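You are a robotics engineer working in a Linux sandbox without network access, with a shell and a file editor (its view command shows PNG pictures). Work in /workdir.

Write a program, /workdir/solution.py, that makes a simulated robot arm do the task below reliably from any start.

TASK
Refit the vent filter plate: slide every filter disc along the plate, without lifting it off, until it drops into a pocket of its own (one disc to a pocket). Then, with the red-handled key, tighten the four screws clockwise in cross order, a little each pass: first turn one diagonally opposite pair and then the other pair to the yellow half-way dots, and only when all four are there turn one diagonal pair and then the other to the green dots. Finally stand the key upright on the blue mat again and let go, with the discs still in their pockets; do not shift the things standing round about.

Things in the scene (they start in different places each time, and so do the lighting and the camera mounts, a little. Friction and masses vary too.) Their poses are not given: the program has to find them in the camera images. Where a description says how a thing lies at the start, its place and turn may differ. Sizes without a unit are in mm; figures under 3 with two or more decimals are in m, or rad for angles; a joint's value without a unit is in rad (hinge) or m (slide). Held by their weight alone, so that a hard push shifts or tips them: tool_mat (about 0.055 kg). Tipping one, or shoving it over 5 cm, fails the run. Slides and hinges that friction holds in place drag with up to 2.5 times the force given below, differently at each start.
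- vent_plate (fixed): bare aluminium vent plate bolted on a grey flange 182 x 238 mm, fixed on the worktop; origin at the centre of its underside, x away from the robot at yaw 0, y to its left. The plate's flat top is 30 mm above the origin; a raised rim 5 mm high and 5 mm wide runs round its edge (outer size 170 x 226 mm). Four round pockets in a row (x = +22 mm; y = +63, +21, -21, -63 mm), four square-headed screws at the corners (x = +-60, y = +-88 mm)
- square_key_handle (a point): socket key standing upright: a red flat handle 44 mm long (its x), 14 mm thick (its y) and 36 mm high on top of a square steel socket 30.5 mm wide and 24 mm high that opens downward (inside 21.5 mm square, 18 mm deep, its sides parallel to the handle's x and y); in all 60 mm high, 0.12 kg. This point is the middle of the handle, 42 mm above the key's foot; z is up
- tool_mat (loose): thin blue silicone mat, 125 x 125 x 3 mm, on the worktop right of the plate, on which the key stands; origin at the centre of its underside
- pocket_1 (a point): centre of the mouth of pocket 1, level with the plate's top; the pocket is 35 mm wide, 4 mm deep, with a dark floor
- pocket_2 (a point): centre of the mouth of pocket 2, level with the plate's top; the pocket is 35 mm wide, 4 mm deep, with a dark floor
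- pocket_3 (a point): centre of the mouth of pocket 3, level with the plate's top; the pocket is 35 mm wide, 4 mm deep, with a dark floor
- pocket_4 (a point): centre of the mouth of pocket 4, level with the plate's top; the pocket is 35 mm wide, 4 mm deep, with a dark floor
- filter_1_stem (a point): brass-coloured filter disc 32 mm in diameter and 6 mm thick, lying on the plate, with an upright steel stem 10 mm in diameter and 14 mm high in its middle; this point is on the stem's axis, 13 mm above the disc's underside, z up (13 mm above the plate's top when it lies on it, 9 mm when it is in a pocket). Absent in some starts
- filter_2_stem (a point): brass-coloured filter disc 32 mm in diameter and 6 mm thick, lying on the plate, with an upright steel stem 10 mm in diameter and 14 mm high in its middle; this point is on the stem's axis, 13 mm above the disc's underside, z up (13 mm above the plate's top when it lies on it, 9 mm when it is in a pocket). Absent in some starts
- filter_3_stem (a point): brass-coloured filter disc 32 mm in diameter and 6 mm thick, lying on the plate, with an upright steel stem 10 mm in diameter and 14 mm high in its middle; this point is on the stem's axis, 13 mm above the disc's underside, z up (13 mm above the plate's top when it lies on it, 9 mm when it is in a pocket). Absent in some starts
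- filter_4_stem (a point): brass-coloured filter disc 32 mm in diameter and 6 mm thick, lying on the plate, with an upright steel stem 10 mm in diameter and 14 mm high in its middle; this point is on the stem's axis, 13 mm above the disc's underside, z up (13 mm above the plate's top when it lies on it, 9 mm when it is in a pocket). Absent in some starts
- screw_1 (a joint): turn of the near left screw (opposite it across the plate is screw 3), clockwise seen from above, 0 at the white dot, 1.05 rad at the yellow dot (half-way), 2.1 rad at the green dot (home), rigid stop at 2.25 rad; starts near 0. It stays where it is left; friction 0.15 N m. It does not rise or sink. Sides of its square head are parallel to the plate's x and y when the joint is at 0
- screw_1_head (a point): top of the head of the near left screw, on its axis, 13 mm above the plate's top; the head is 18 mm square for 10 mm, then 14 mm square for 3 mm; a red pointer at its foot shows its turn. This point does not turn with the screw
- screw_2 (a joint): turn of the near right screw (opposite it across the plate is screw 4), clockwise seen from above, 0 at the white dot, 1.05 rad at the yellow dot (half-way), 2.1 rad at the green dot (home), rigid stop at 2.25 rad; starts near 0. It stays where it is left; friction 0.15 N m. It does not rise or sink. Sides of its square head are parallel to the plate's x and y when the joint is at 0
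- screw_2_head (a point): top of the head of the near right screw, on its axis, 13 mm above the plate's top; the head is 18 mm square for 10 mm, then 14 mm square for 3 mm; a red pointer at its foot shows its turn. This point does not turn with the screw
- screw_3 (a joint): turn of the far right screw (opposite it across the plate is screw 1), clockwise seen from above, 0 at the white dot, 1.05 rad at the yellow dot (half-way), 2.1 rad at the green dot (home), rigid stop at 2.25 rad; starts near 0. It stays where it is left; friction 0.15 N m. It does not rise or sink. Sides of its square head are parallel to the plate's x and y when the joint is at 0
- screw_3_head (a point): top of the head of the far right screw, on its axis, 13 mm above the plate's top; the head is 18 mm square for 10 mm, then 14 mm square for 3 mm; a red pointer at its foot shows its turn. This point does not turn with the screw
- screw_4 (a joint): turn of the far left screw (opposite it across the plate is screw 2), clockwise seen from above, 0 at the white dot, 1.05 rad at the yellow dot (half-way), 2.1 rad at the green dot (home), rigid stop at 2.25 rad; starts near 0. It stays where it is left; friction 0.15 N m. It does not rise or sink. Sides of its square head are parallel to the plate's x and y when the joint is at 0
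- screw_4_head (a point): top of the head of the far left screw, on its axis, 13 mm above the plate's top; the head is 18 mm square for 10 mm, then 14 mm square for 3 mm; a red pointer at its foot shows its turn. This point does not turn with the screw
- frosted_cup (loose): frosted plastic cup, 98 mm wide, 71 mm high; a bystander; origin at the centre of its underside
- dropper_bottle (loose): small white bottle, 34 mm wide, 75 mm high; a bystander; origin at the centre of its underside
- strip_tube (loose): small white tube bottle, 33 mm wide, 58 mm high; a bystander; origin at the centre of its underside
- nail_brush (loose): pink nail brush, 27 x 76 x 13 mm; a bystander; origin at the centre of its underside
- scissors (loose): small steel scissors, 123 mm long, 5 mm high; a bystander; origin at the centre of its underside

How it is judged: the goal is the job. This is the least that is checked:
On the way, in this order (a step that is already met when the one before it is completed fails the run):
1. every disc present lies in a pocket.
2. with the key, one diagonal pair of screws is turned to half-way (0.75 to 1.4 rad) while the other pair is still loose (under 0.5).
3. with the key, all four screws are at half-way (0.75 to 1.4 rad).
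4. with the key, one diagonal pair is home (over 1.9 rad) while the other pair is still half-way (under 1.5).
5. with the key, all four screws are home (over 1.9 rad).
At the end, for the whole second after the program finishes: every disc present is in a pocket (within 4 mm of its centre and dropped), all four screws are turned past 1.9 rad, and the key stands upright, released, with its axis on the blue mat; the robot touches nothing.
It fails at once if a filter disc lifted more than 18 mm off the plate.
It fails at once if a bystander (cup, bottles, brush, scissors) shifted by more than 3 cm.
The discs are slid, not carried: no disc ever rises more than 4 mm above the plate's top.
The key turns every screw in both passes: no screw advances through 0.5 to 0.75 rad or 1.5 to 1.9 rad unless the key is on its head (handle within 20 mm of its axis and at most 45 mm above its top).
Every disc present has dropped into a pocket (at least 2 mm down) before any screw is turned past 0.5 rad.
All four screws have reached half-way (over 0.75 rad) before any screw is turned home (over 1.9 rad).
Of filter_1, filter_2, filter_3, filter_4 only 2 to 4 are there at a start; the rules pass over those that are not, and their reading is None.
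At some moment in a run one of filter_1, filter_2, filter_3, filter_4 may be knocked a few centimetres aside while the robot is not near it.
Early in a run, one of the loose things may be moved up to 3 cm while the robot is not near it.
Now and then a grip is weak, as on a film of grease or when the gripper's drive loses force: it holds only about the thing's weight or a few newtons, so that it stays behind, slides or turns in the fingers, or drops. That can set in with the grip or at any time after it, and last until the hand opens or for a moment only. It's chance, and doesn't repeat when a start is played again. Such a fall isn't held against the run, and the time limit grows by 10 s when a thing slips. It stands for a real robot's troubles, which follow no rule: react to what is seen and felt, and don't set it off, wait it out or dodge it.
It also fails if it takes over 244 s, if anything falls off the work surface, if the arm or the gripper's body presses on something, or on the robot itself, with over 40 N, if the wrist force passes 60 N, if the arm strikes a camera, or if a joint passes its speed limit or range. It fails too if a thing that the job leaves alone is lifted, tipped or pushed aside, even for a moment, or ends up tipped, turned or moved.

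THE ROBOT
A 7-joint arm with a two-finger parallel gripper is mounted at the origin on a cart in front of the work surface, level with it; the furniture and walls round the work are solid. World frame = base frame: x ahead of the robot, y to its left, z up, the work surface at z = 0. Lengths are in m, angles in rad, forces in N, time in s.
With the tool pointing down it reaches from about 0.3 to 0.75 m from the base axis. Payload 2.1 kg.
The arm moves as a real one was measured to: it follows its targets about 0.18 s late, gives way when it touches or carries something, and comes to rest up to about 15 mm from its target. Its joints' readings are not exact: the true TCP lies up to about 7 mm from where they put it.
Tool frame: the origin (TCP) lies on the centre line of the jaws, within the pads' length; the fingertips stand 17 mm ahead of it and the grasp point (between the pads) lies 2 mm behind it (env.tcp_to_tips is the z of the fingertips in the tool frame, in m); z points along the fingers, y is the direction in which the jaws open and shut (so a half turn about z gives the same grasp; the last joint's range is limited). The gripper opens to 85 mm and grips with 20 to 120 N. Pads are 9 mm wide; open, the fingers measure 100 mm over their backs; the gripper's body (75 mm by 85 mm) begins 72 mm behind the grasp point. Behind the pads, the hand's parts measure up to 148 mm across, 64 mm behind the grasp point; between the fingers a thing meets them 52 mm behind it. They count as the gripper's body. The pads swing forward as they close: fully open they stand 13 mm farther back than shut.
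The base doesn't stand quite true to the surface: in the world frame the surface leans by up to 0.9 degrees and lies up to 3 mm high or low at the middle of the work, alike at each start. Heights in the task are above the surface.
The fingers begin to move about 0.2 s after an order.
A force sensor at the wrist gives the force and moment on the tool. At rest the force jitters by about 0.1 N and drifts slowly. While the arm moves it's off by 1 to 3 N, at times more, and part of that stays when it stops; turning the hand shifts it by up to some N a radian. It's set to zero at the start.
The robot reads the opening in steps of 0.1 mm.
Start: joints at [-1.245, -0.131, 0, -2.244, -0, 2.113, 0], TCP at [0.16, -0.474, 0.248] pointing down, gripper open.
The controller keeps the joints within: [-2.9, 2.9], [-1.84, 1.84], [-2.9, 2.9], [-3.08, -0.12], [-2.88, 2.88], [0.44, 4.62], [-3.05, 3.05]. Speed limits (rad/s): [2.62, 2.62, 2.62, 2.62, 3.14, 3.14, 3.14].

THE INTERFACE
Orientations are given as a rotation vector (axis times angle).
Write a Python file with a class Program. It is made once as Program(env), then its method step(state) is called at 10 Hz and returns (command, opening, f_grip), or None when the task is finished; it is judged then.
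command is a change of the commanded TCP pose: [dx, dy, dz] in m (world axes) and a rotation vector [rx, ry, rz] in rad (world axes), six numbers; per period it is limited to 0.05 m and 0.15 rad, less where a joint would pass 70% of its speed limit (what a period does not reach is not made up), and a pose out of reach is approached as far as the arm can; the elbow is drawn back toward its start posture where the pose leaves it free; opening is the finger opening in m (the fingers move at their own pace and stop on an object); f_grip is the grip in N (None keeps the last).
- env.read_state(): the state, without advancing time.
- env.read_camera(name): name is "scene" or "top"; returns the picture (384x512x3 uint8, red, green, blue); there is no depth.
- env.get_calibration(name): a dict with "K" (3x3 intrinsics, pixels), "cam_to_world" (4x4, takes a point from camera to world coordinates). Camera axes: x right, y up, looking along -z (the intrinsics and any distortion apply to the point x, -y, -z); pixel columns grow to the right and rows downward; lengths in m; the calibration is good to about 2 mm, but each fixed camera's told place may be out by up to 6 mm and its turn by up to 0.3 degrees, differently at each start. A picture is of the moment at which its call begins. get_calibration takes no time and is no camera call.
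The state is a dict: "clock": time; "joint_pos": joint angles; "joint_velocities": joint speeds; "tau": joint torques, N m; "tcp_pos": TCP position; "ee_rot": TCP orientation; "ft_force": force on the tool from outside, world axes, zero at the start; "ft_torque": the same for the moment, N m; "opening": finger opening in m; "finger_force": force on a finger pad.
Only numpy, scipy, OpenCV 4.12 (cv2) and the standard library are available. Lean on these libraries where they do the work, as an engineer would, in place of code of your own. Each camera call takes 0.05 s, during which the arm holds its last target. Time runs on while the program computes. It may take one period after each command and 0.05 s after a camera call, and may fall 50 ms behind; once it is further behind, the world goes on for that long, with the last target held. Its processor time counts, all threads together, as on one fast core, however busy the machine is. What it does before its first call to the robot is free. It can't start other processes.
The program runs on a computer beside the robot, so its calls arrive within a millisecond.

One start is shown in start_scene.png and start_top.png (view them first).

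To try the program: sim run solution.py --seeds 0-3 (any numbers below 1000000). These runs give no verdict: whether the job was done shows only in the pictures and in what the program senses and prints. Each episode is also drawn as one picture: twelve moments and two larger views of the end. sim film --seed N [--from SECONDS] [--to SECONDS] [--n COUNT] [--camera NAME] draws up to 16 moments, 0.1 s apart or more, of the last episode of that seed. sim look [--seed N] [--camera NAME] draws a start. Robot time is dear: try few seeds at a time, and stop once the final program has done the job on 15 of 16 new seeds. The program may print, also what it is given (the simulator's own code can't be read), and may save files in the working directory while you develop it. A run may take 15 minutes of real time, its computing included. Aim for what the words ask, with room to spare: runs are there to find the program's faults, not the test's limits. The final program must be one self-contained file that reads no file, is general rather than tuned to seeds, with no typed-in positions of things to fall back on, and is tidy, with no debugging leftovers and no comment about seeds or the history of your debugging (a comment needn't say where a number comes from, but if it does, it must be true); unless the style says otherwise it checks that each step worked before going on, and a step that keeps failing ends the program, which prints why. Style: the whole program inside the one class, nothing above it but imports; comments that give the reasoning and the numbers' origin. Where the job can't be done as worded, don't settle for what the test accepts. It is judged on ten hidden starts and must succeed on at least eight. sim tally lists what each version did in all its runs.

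```bash
cd /workdir; ls -la; sim --help; nproc; python3 -V
```

View /workdir/start_scene.png

View /workdir/start_top.png

```text
total 528
drwxr-xr-x  3 agent agent   4096 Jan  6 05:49 .
drwxr-xr-x 23 root  root    4096 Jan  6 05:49 ..
drwxr-xr-x  2 agent agent   4096 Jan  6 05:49 pics
-rw-r--r--  1 agent agent 246186 Jan  1  1970 start_scene.png
-rw-r--r--  1 agent agent 274564 Jan  1  1970 start_top.png
usage: sim [-h] {run,look,film,tally} ...

positional arguments:
  {run,look,film,tally}

options:
  -h, --help            show this help message and exit
4
Python 3.13.15
```

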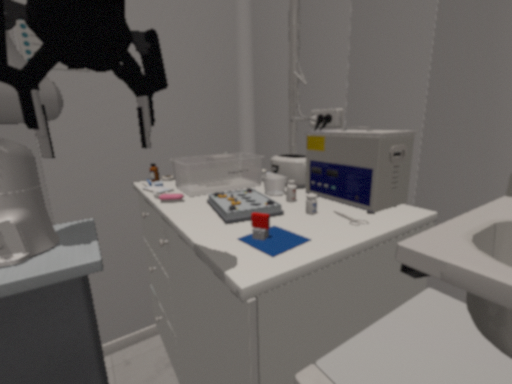

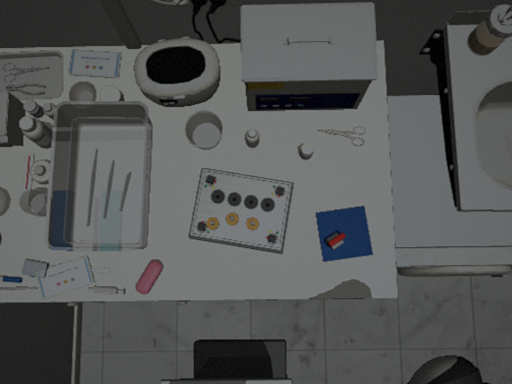

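```bash
cd /workdir; for c in run look film tally; do sim $c --help; done; ls pics
cat > probe.py <<'E'
import numpy as np, cv2, pickle, time
class Program:
    def __init__(s, env):
        s.env=env; s.n=0
    def step(s, st):
        e=s.env
        d={'st':st}
        for c in ('top','scene'):
            d[c]=[e.read_camera(c) for i in range(6)]; d[c+'cal']=e.get_calibration(c); print(c,d[c+'cal'])
        print(st, e.tcp_to_tips, [a for a in dir(e) if a[0]!='_'])
        pickle.dump(d,open('start_%d.pkl'%(abs(d['topcal']['cam_to_world'][0][3])*1e6),'wb'))
        return None
E
sim run probe.py --seeds 0-3; ls . pics
```

```text
usage: sim run [-h] [--seeds SEEDS] [--film] program

positional arguments:
  program

options:
  -h, --help     show this help message and exit
  --seeds SEEDS
  --film
usage: sim look [-h] [--seed SEED] [--camera CAMERA]

options:
  -h, --help       show this help message and exit
  --seed SEED
  --camera CAMERA
usage: sim film [-h] [--seed SEED] [--from START] [--to STOP] [--n N]
                [--camera CAMERA]

options:
  -h, --help       show this help message and exit
  --seed SEED
  --from START
  --to STOP
  --n N
  --camera CAMERA
usage: sim tally [-h] [program]

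positional arguments:
  program

options:
  -h, --help  show this help message and exit
seed 0: ran (1.9 s)
  peaks (forces smoothed over 0.04 s; joint_speed as a share of its limit): {'wrist_N': 0.06, 'joint_speed': 0.0}
  printed:
    top {'K': array([[547.03045727,   0.        , 251.03277733],
           [  0.        , 547.03045727, 196.76445678],
           [  0.        ,   0.        ,   1.        ]]), 'cam_to_world': array([[ 0.00260251,  0.9840164 , -0.17805884,  0.34871995],
           [-0.99999557,  0.0023043 , -0.00188159, -0.06572695],
           [-0.00144121,  0.17806295,  0.98401804,  1.35486415],
           [ 0.        ,  0.        ,  0.        ,  1.        ]])}
    scene {'K': array([[272.65347176,   0.        , 255.90936763],
           [  0.        , 272.65347176, 189.86744952],
           [  0.        ,   0.        ,   1.        ]]), 'cam_to_world': array([[ 0.84786825,  0.14092937, -0.51113437,  0.12966912],
           [-0.52969172,  0.18265488, -0.82828973, -0.78794119],
           [-0.02336916,  0.97302421,  0.2295164 ,  0.25428068],
           [ 0.        ,  0.        ,  0.        ,  1.        ]])}
    {'clock': 0.0, 'joint_pos': array([-1.24501183e+00, -1.32268561e-01,  1.43252104e-04, -2.24298031e+00,
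            1.56185668e-07,  2.11235908e+00,  2.20895159e-05]), 'joint_velocities': array([-1.11011767e-03, -3.71099349e-04, -8.97824563e-04,  3.13170393e-05,
            5.79928850e-04,  7.93850682e-04,  7.73360097e-04]), 'tau': array([ -0.33735474, -26.12337718,  -0.49384098,  22.93792396,
             0.68115715,   2.34603469,   0.16966164]), 'tcp_pos': array([ 0.16020547, -0.47401389,  0.24920373]), 'ee_rot': array([ 2.55160885e+00, -1.83105519e+00,  2.08453483e-03]), 'ft_force': array([0., 0., 0.]), 'ft_torque': array([-0.00225132, -0.00145624, -0.00338634]), 'finger_force': 0.0, 'opening': 0.085377} 0.017 ['Unreachable', 'get_calibration', 'read_camera', 'read_state', 'tcp_to_tips']
seed 1: ran (1.9 s)
  peaks (forces smoothed over 0.04 s; joint_speed as a share of its limit): {'wrist_N': 0.06, 'joint_speed': 0.0}
  printed:
    top {'K': array([[547.03045727,   0.        , 251.03277733],
           [  0.        , 547.03045727, 196.76445678],
           [  0.        ,   0.        ,   1.        ]]), 'cam_to_world': array([[-1.91503537e-02,  9.87911842e-01, -1.53829311e-01,
             3.48548085e-01],
           [-9.99816615e-01, -1.89191811e-02,  2.96665666e-03,
            -7.64008922e-02],
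           [ 2.04706455e-05,  1.53857913e-01,  9.88092983e-01,
             1.35033863e+00],
           [ 0.00000000e+00,  0.00000000e+00,  0.00000000e+00,
             1.00000000e+00]])}
    scene {'K': array([[272.65347176,   0.        , 255.90936763],
           [  0.        , 272.65347176, 189.86744952],
           [  0.        ,   0.        ,   1.        ]]), 'cam_to_world': array([[ 0.84356298,  0.12298212, -0.52275894,  0.14580801],
           [-0.53700692,  0.20224839, -0.81897446, -0.76956669],
           [ 0.00500794,  0.97158169,  0.2366515 ,  0.25720391],
           [ 0.        ,  0.        ,  0.        ,  1.        ]])}
    {'clock': 0.0, 'joint_pos': array([-1.24499762e+00, -1.32255538e-01,  1.23434281e-04, -2.24299445e+00,
            4.17048088e-06,  2.11239667e+00, -5.99860034e-06]), 'joint_velocities': array([-9.69812041e-04, -1.47732933e-05,  9.32734836e-04,  8.61358244e-04,
            7.00368145e-04,  6.55549432e-05,  1.04824439e-03]), 'tau': array([ -0.33671962, -26.11865132,  -0.49156909,  22.94354957,
             0.68536689,   2.34784975,   0.16958765]), 'tcp_pos': array([ 0.16020503, -0.47401795,  0.24919402]), 'ee_rot': array([ 2.55162674e+00, -1.83102823e+00,  2.10334695e-03]), 'ft_force': array([0., 0., 0.]), 'ft_torque': array([ 0.00334167, -0.0076456 ,  0.00226203]), 'finger_force': 0.0, 'opening': 0.085377} 0.017 ['Unreachable', 'get_calibration', 'read_camera', 'read_state', 'tcp_to_tips']
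seed 2: ran (1.9 s)
  peaks (forces smoothed over 0.04 s; joint_speed as a share of its limit): {'wrist_N': 0.06, 'joint_speed': 0.0}
  printed:
    top {'K': array([[547.03045727,   0.        , 251.03277733],
           [  0.        , 547.03045727, 196.76445678],
           [  0.        ,   0.        ,   1.        ]]), 'cam_to_world': array([[-0.02898243,  0.9843636 , -0.17374787,  0.33448846],
           [-0.9995125 , -0.03055821, -0.00640059, -0.08403183],
           [-0.01160993,  0.17347766,  0.98476937,  1.3790195 ],
           [ 0.        ,  0.        ,  0.        ,  1.        ]])}
    scene {'K': array([[272.65347176,   0.        , 255.90936763],
           [  0.        , 272.65347176, 189.86744952],
           [  0.        ,   0.        ,   1.        ]]), 'cam_to_world': array([[ 0.84692347,  0.11960844, -0.51808731,  0.12490549],
           [-0.53156706,  0.21343031, -0.81968528, -0.78827282],
           [ 0.01253426,  0.96960885,  0.24433905,  0.26281736],
           [ 0.        ,  0.        ,  0.        ,  1.        ]])}
    {'clock': 0.0, 'joint_pos': array([-1.24497849e+00, -1.32255051e-01,  1.32573908e-04, -2.24298163e+00,
           -1.12902160e-05,  2.11240807e+00,  3.47185601e-06]), 'joint_velocities': array([ 0.00044747,  0.00036805,  0.00047179, -0.00066817,  0.00058192,
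           -0.00042401,  0.00075166]), 'tau': array([ -0.33743999, -26.12298913,  -0.49863226,  22.93787241,
             0.68245185,   2.34635543,   0.16454988]), 'tcp_pos': array([ 0.16021812, -0.47402239,  0.24920069]), 'ee_rot': array([ 2.55163038e+00, -1.83097929e+00,  2.12040097e-03]), 'ft_force': array([0., 0., 0.]), 'ft_torque': array([ 0.00084159,  0.00439063, -0.0023913 ]), 'finger_force': 0.0, 'opening': 0.085377} 0.017 ['Unreachable', 'get_calibration', 'read_camera', 'read_state', 'tcp_to_tips']
seed 3: ran (1.9 s)
  peaks (forces smoothed over 0.04 s; joint_speed as a share of its limit): {'wrist_N': 0.06, 'joint_speed': 0.0}
  printed:
    top {'K': array([[547.03045727,   0.        , 251.03277733],
           [  0.        , 547.03045727, 196.76445678],
           [  0.        ,   0.        ,   1.        ]]), 'cam_to_world': array([[-0.01230108,  0.98687988, -0.16098691,  0.34979633],
           [-0.99988872, -0.01349914, -0.00635034, -0.08443948],
           [-0.00844021,  0.16089088,  0.98693611,  1.37411092],
           [ 0.        ,  0.        ,  0.        ,  1.        ]])}
    scene {'K': array([[272.65347176,   0.        , 255.90936763],
           [  0.        , 272.65347176, 189.86744952],
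           [  0.        ,   0.        ,   1.        ]]), 'cam_to_world': array([[ 0.85972427,  0.09120866, -0.50254867,  0.13440846],
           [-0.50962836,  0.21860171, -0.83216118, -0.77661273],
           [ 0.0339577 ,  0.97154221,  0.23441971,  0.26723428],
           [ 0.        ,  0.        ,  0.        ,  1.        ]])}
    {'clock': 0.0, 'joint_pos': array([-1.24499227e+00, -1.32257608e-01,  1.18380532e-04, -2.24298325e+00,
            2.32963233e-05,  2.11238918e+00,  7.95283499e-06]), 'joint_velocities': array([-5.33659691e-05,  5.57409425e-04, -2.92550314e-04, -4.44774393e-04,
            1.17077384e-04, -1.24653720e-03,  6.26532614e-04]), 'tau': array([ -0.33264201, -26.12097102,  -0.49616494,  22.9335565 ,
             0.68232899,   2.34909844,   0.17057396]), 'tcp_pos': array([ 0.16020963, -0.47401918,  0.24919955]), 'ee_rot': array([ 2.55161377e+00, -1.83106428e+00,  2.12637083e-03]), 'ft_force': array([0., 0., 0.]), 'ft_torque': array([-0.00222403, -0.0030918 , -0.0047279 ]), 'finger_force': 0.0, 'opening': 0.085377} 0.017 ['Unreachable', 'get_calibration', 'read_camera', 'read_state', 'tcp_to_tips']
4 run
.:
pics
probe.py
start_334488.pkl
start_348548.pkl
start_348719.pkl
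start_349796.pkl
start_scene.png
start_top.png

pics:
```

```bash
cd /workdir; mkdir -p data; mv start_*.pkl data; cat > v.py <<'E'
import pickle,glob,cv2,numpy as np
def proj(cal,P):
    T=cal['cam_to_world'];c=(P-T[:3,3])@T[:3,:3]*[1,-1,-1];u=c@cal['K'].T;return u[...,:2]/u[...,2:]
rows=[];r2=[]
for f in sorted(glob.glob('data/start*.pkl')):
    d=pickle.load(open(f,'rb'))
    print(np.std(np.array(d['top'],float),0).mean())
    im=np.mean(d['top'],0)[140:290,160:400]; im=im*230/np.percentile(im,98)
    rows.append(cv2.resize(im,None,fx=4,fy=4,interpolation=cv2.INTER_CUBIC))
    im=np.mean(d['scene'],0)[160:280,160:352]; im=im*230/np.percentile(im,98)
    r2.append(cv2.resize(im,None,fx=5,fy=5,interpolation=cv2.INTER_CUBIC))
for n,r in(('a',rows),('b',r2)):
    cv2.imwrite(n+'.png',np.vstack([np.hstack(r[:2]),np.hstack(r[2:4])]).clip(0,255)[...,::-1].astype('uint8'))
E
python3 v.py
```

View /workdir/a.png

View /workdir/b.png

```text
1.2421571556726856
1.231999151321749
1.2127578326762334
1.2428599784470673
```

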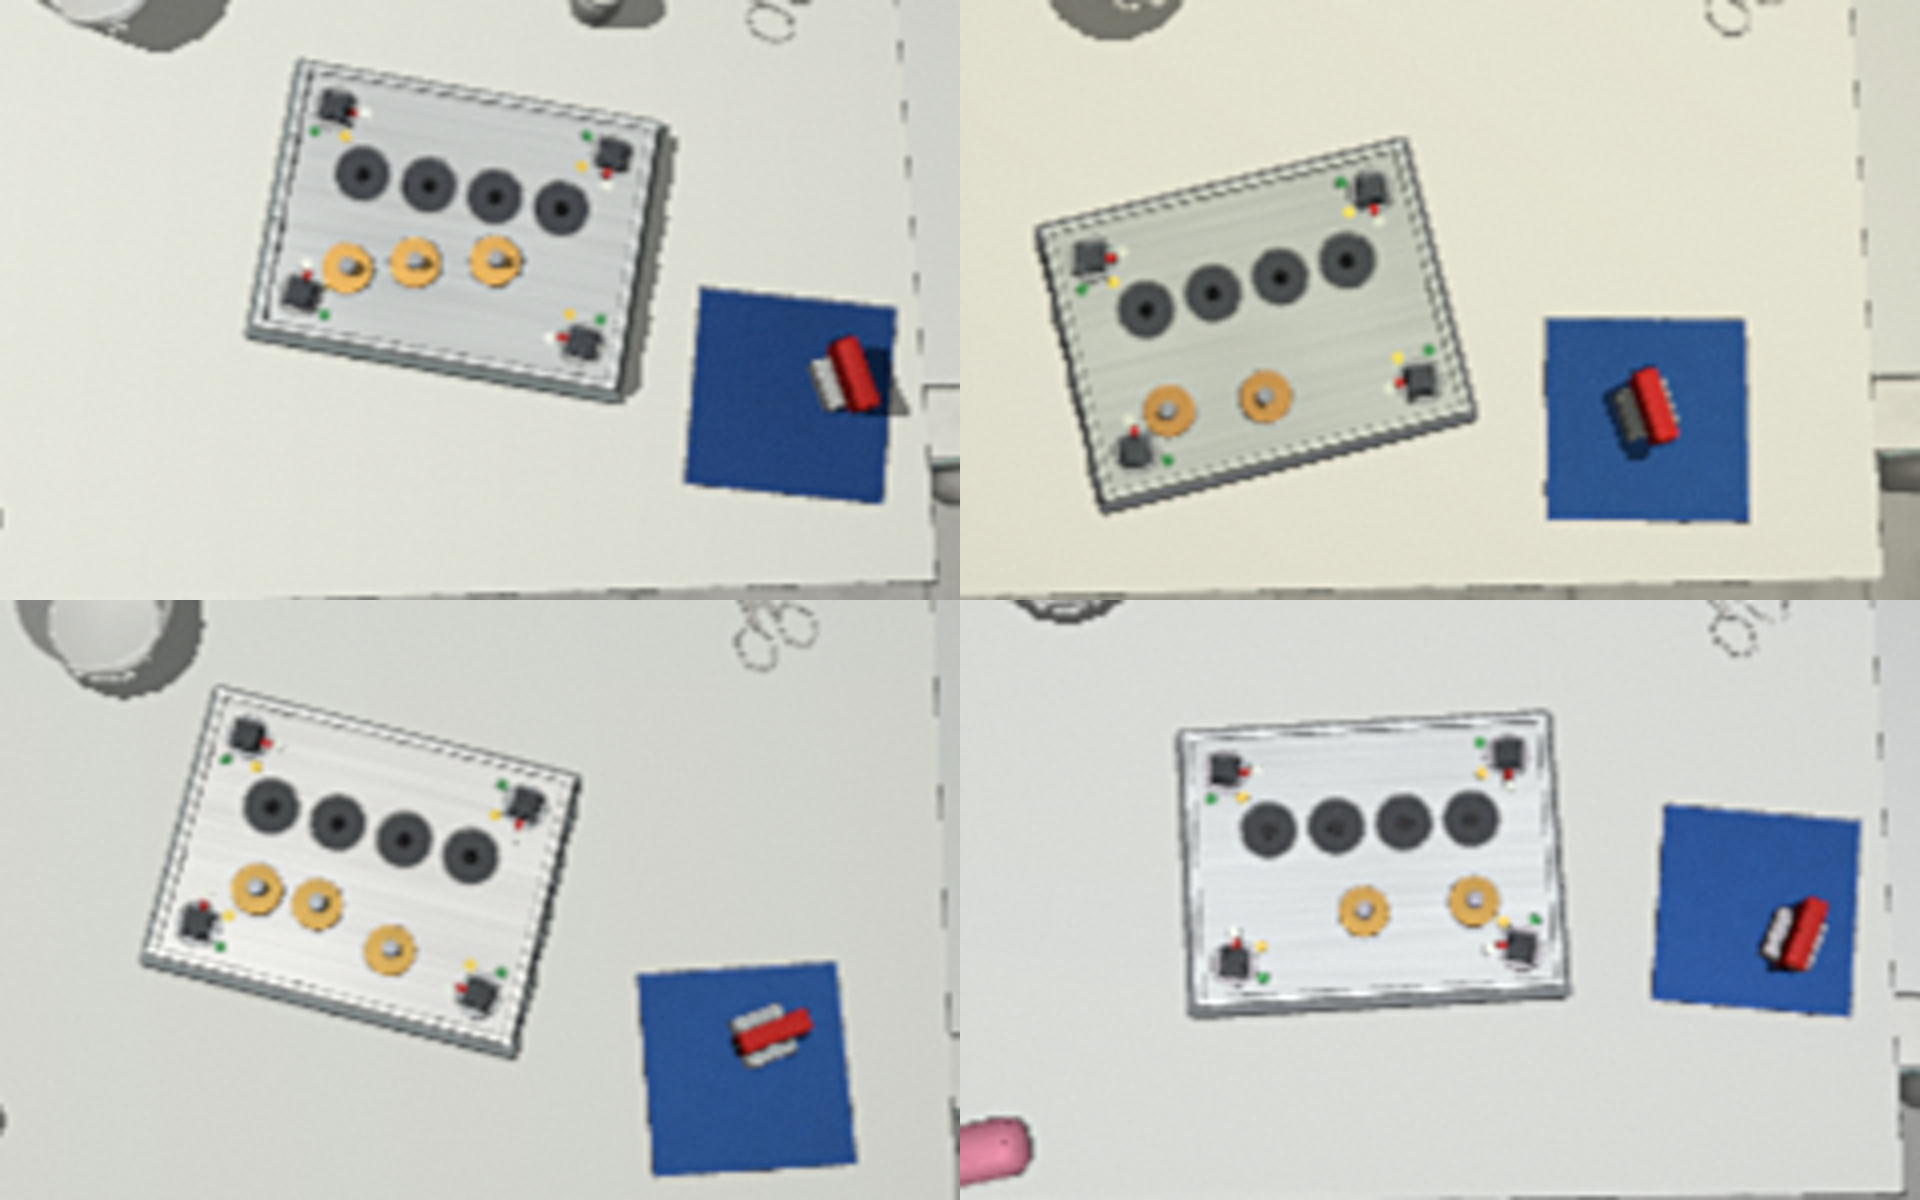

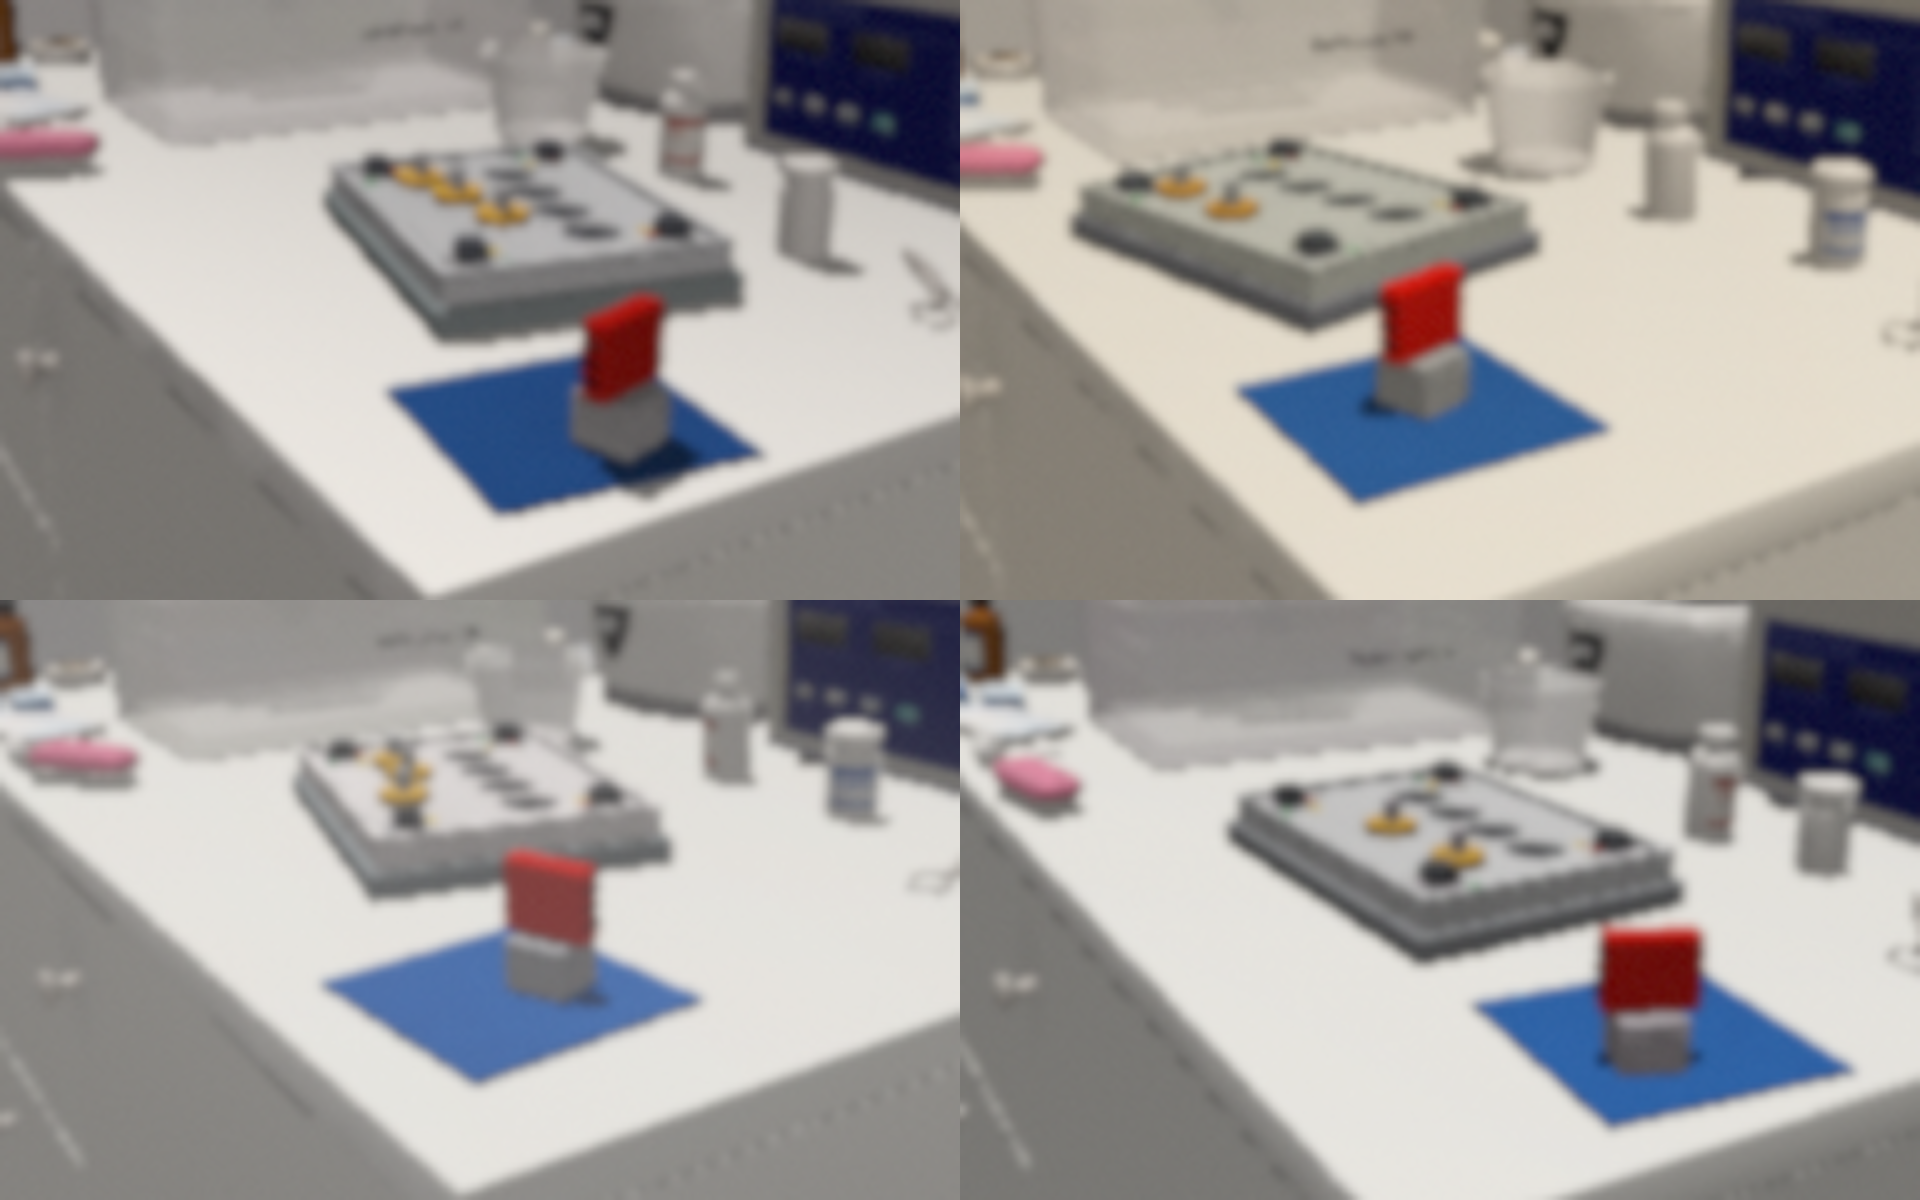

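```bash
cd /workdir; cat > probe2.py <<'E'
import numpy as np, cv2, pickle
from scipy.spatial.transform import Rotation as R
class Program:
    def __init__(s, env):
        s.env=env; s.g=s.run(); s.log=[]; s.ims=[]; s.op=0.0
    def step(s, st):
        s.st=st
        r=next(s.g,None)
        s.log.append(dict(st,cmd=s.c.copy(),cr=s.cr.as_rotvec()))
        if r is None: pickle.dump((s.log,s.ims),open('data/p2.pkl','wb'))
        return r
    def to(s,p,yaw,T,hold=0):
        p0=s.c.copy(); n=int(T*10); Rg=R.from_euler('z',yaw)*R.from_euler('x',np.pi); w=(Rg*s.cr.inv()).as_rotvec()/n
        d=(np.array(p)-p0)/n
        for i in range(n):
            s.c=s.c+d; s.cr=R.from_rotvec(w)*s.cr
            yield np.r_[d,w],s.op,40
        for i in range(int(hold*10)): yield np.zeros(6),s.op,40
    def pic(s): s.ims.append([s.env.read_camera(c) for c in('top','scene')])
    def run(s):
        s.c=s.st['tcp_pos'].copy(); s.cr=R.from_rotvec(s.st['ee_rot'])
        yield from s.to([.36,-.3,.2],0,2,1.5); s.pic()
        yield from s.to([.5,-.05,.11],0,2,2); s.pic()
        b=np.array([.5,-.05,.11])
        for a in np.eye(3):
            yield from s.to(b+a*.03,0,3,1)
            yield from s.to(b,0,3,1)
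            yield from s.to(b+a*.02,0,.1,1.5)
            yield from s.to(b,0,.1,1.5)
        yield from s.to(b,1.3,1.5,1.5); s.pic()
        yield from s.to(b,0,1.5,1.5)
E
sim run probe2.py --seeds 0; python3 -c "import matplotlib; print(matplotlib.__version__)"; ls pics
```

```text
seed 0: ran (48.7 s)
  peaks (forces smoothed over 0.04 s; joint_speed as a share of its limit): {'wrist_N': 1.08, 'joint_speed': 0.27}
seed 0 drawn, picture: /workdir/pics/film_5_0.png
1 run
film_5_0.png
Traceback (most recent call last):
  File "<string>", line 1, in <module>
    import matplotlib; print(matplotlib.__version__)
    ^^^^^^^^^^^^^^^^^
ModuleNotFoundError: No module named 'matplotlib'
```

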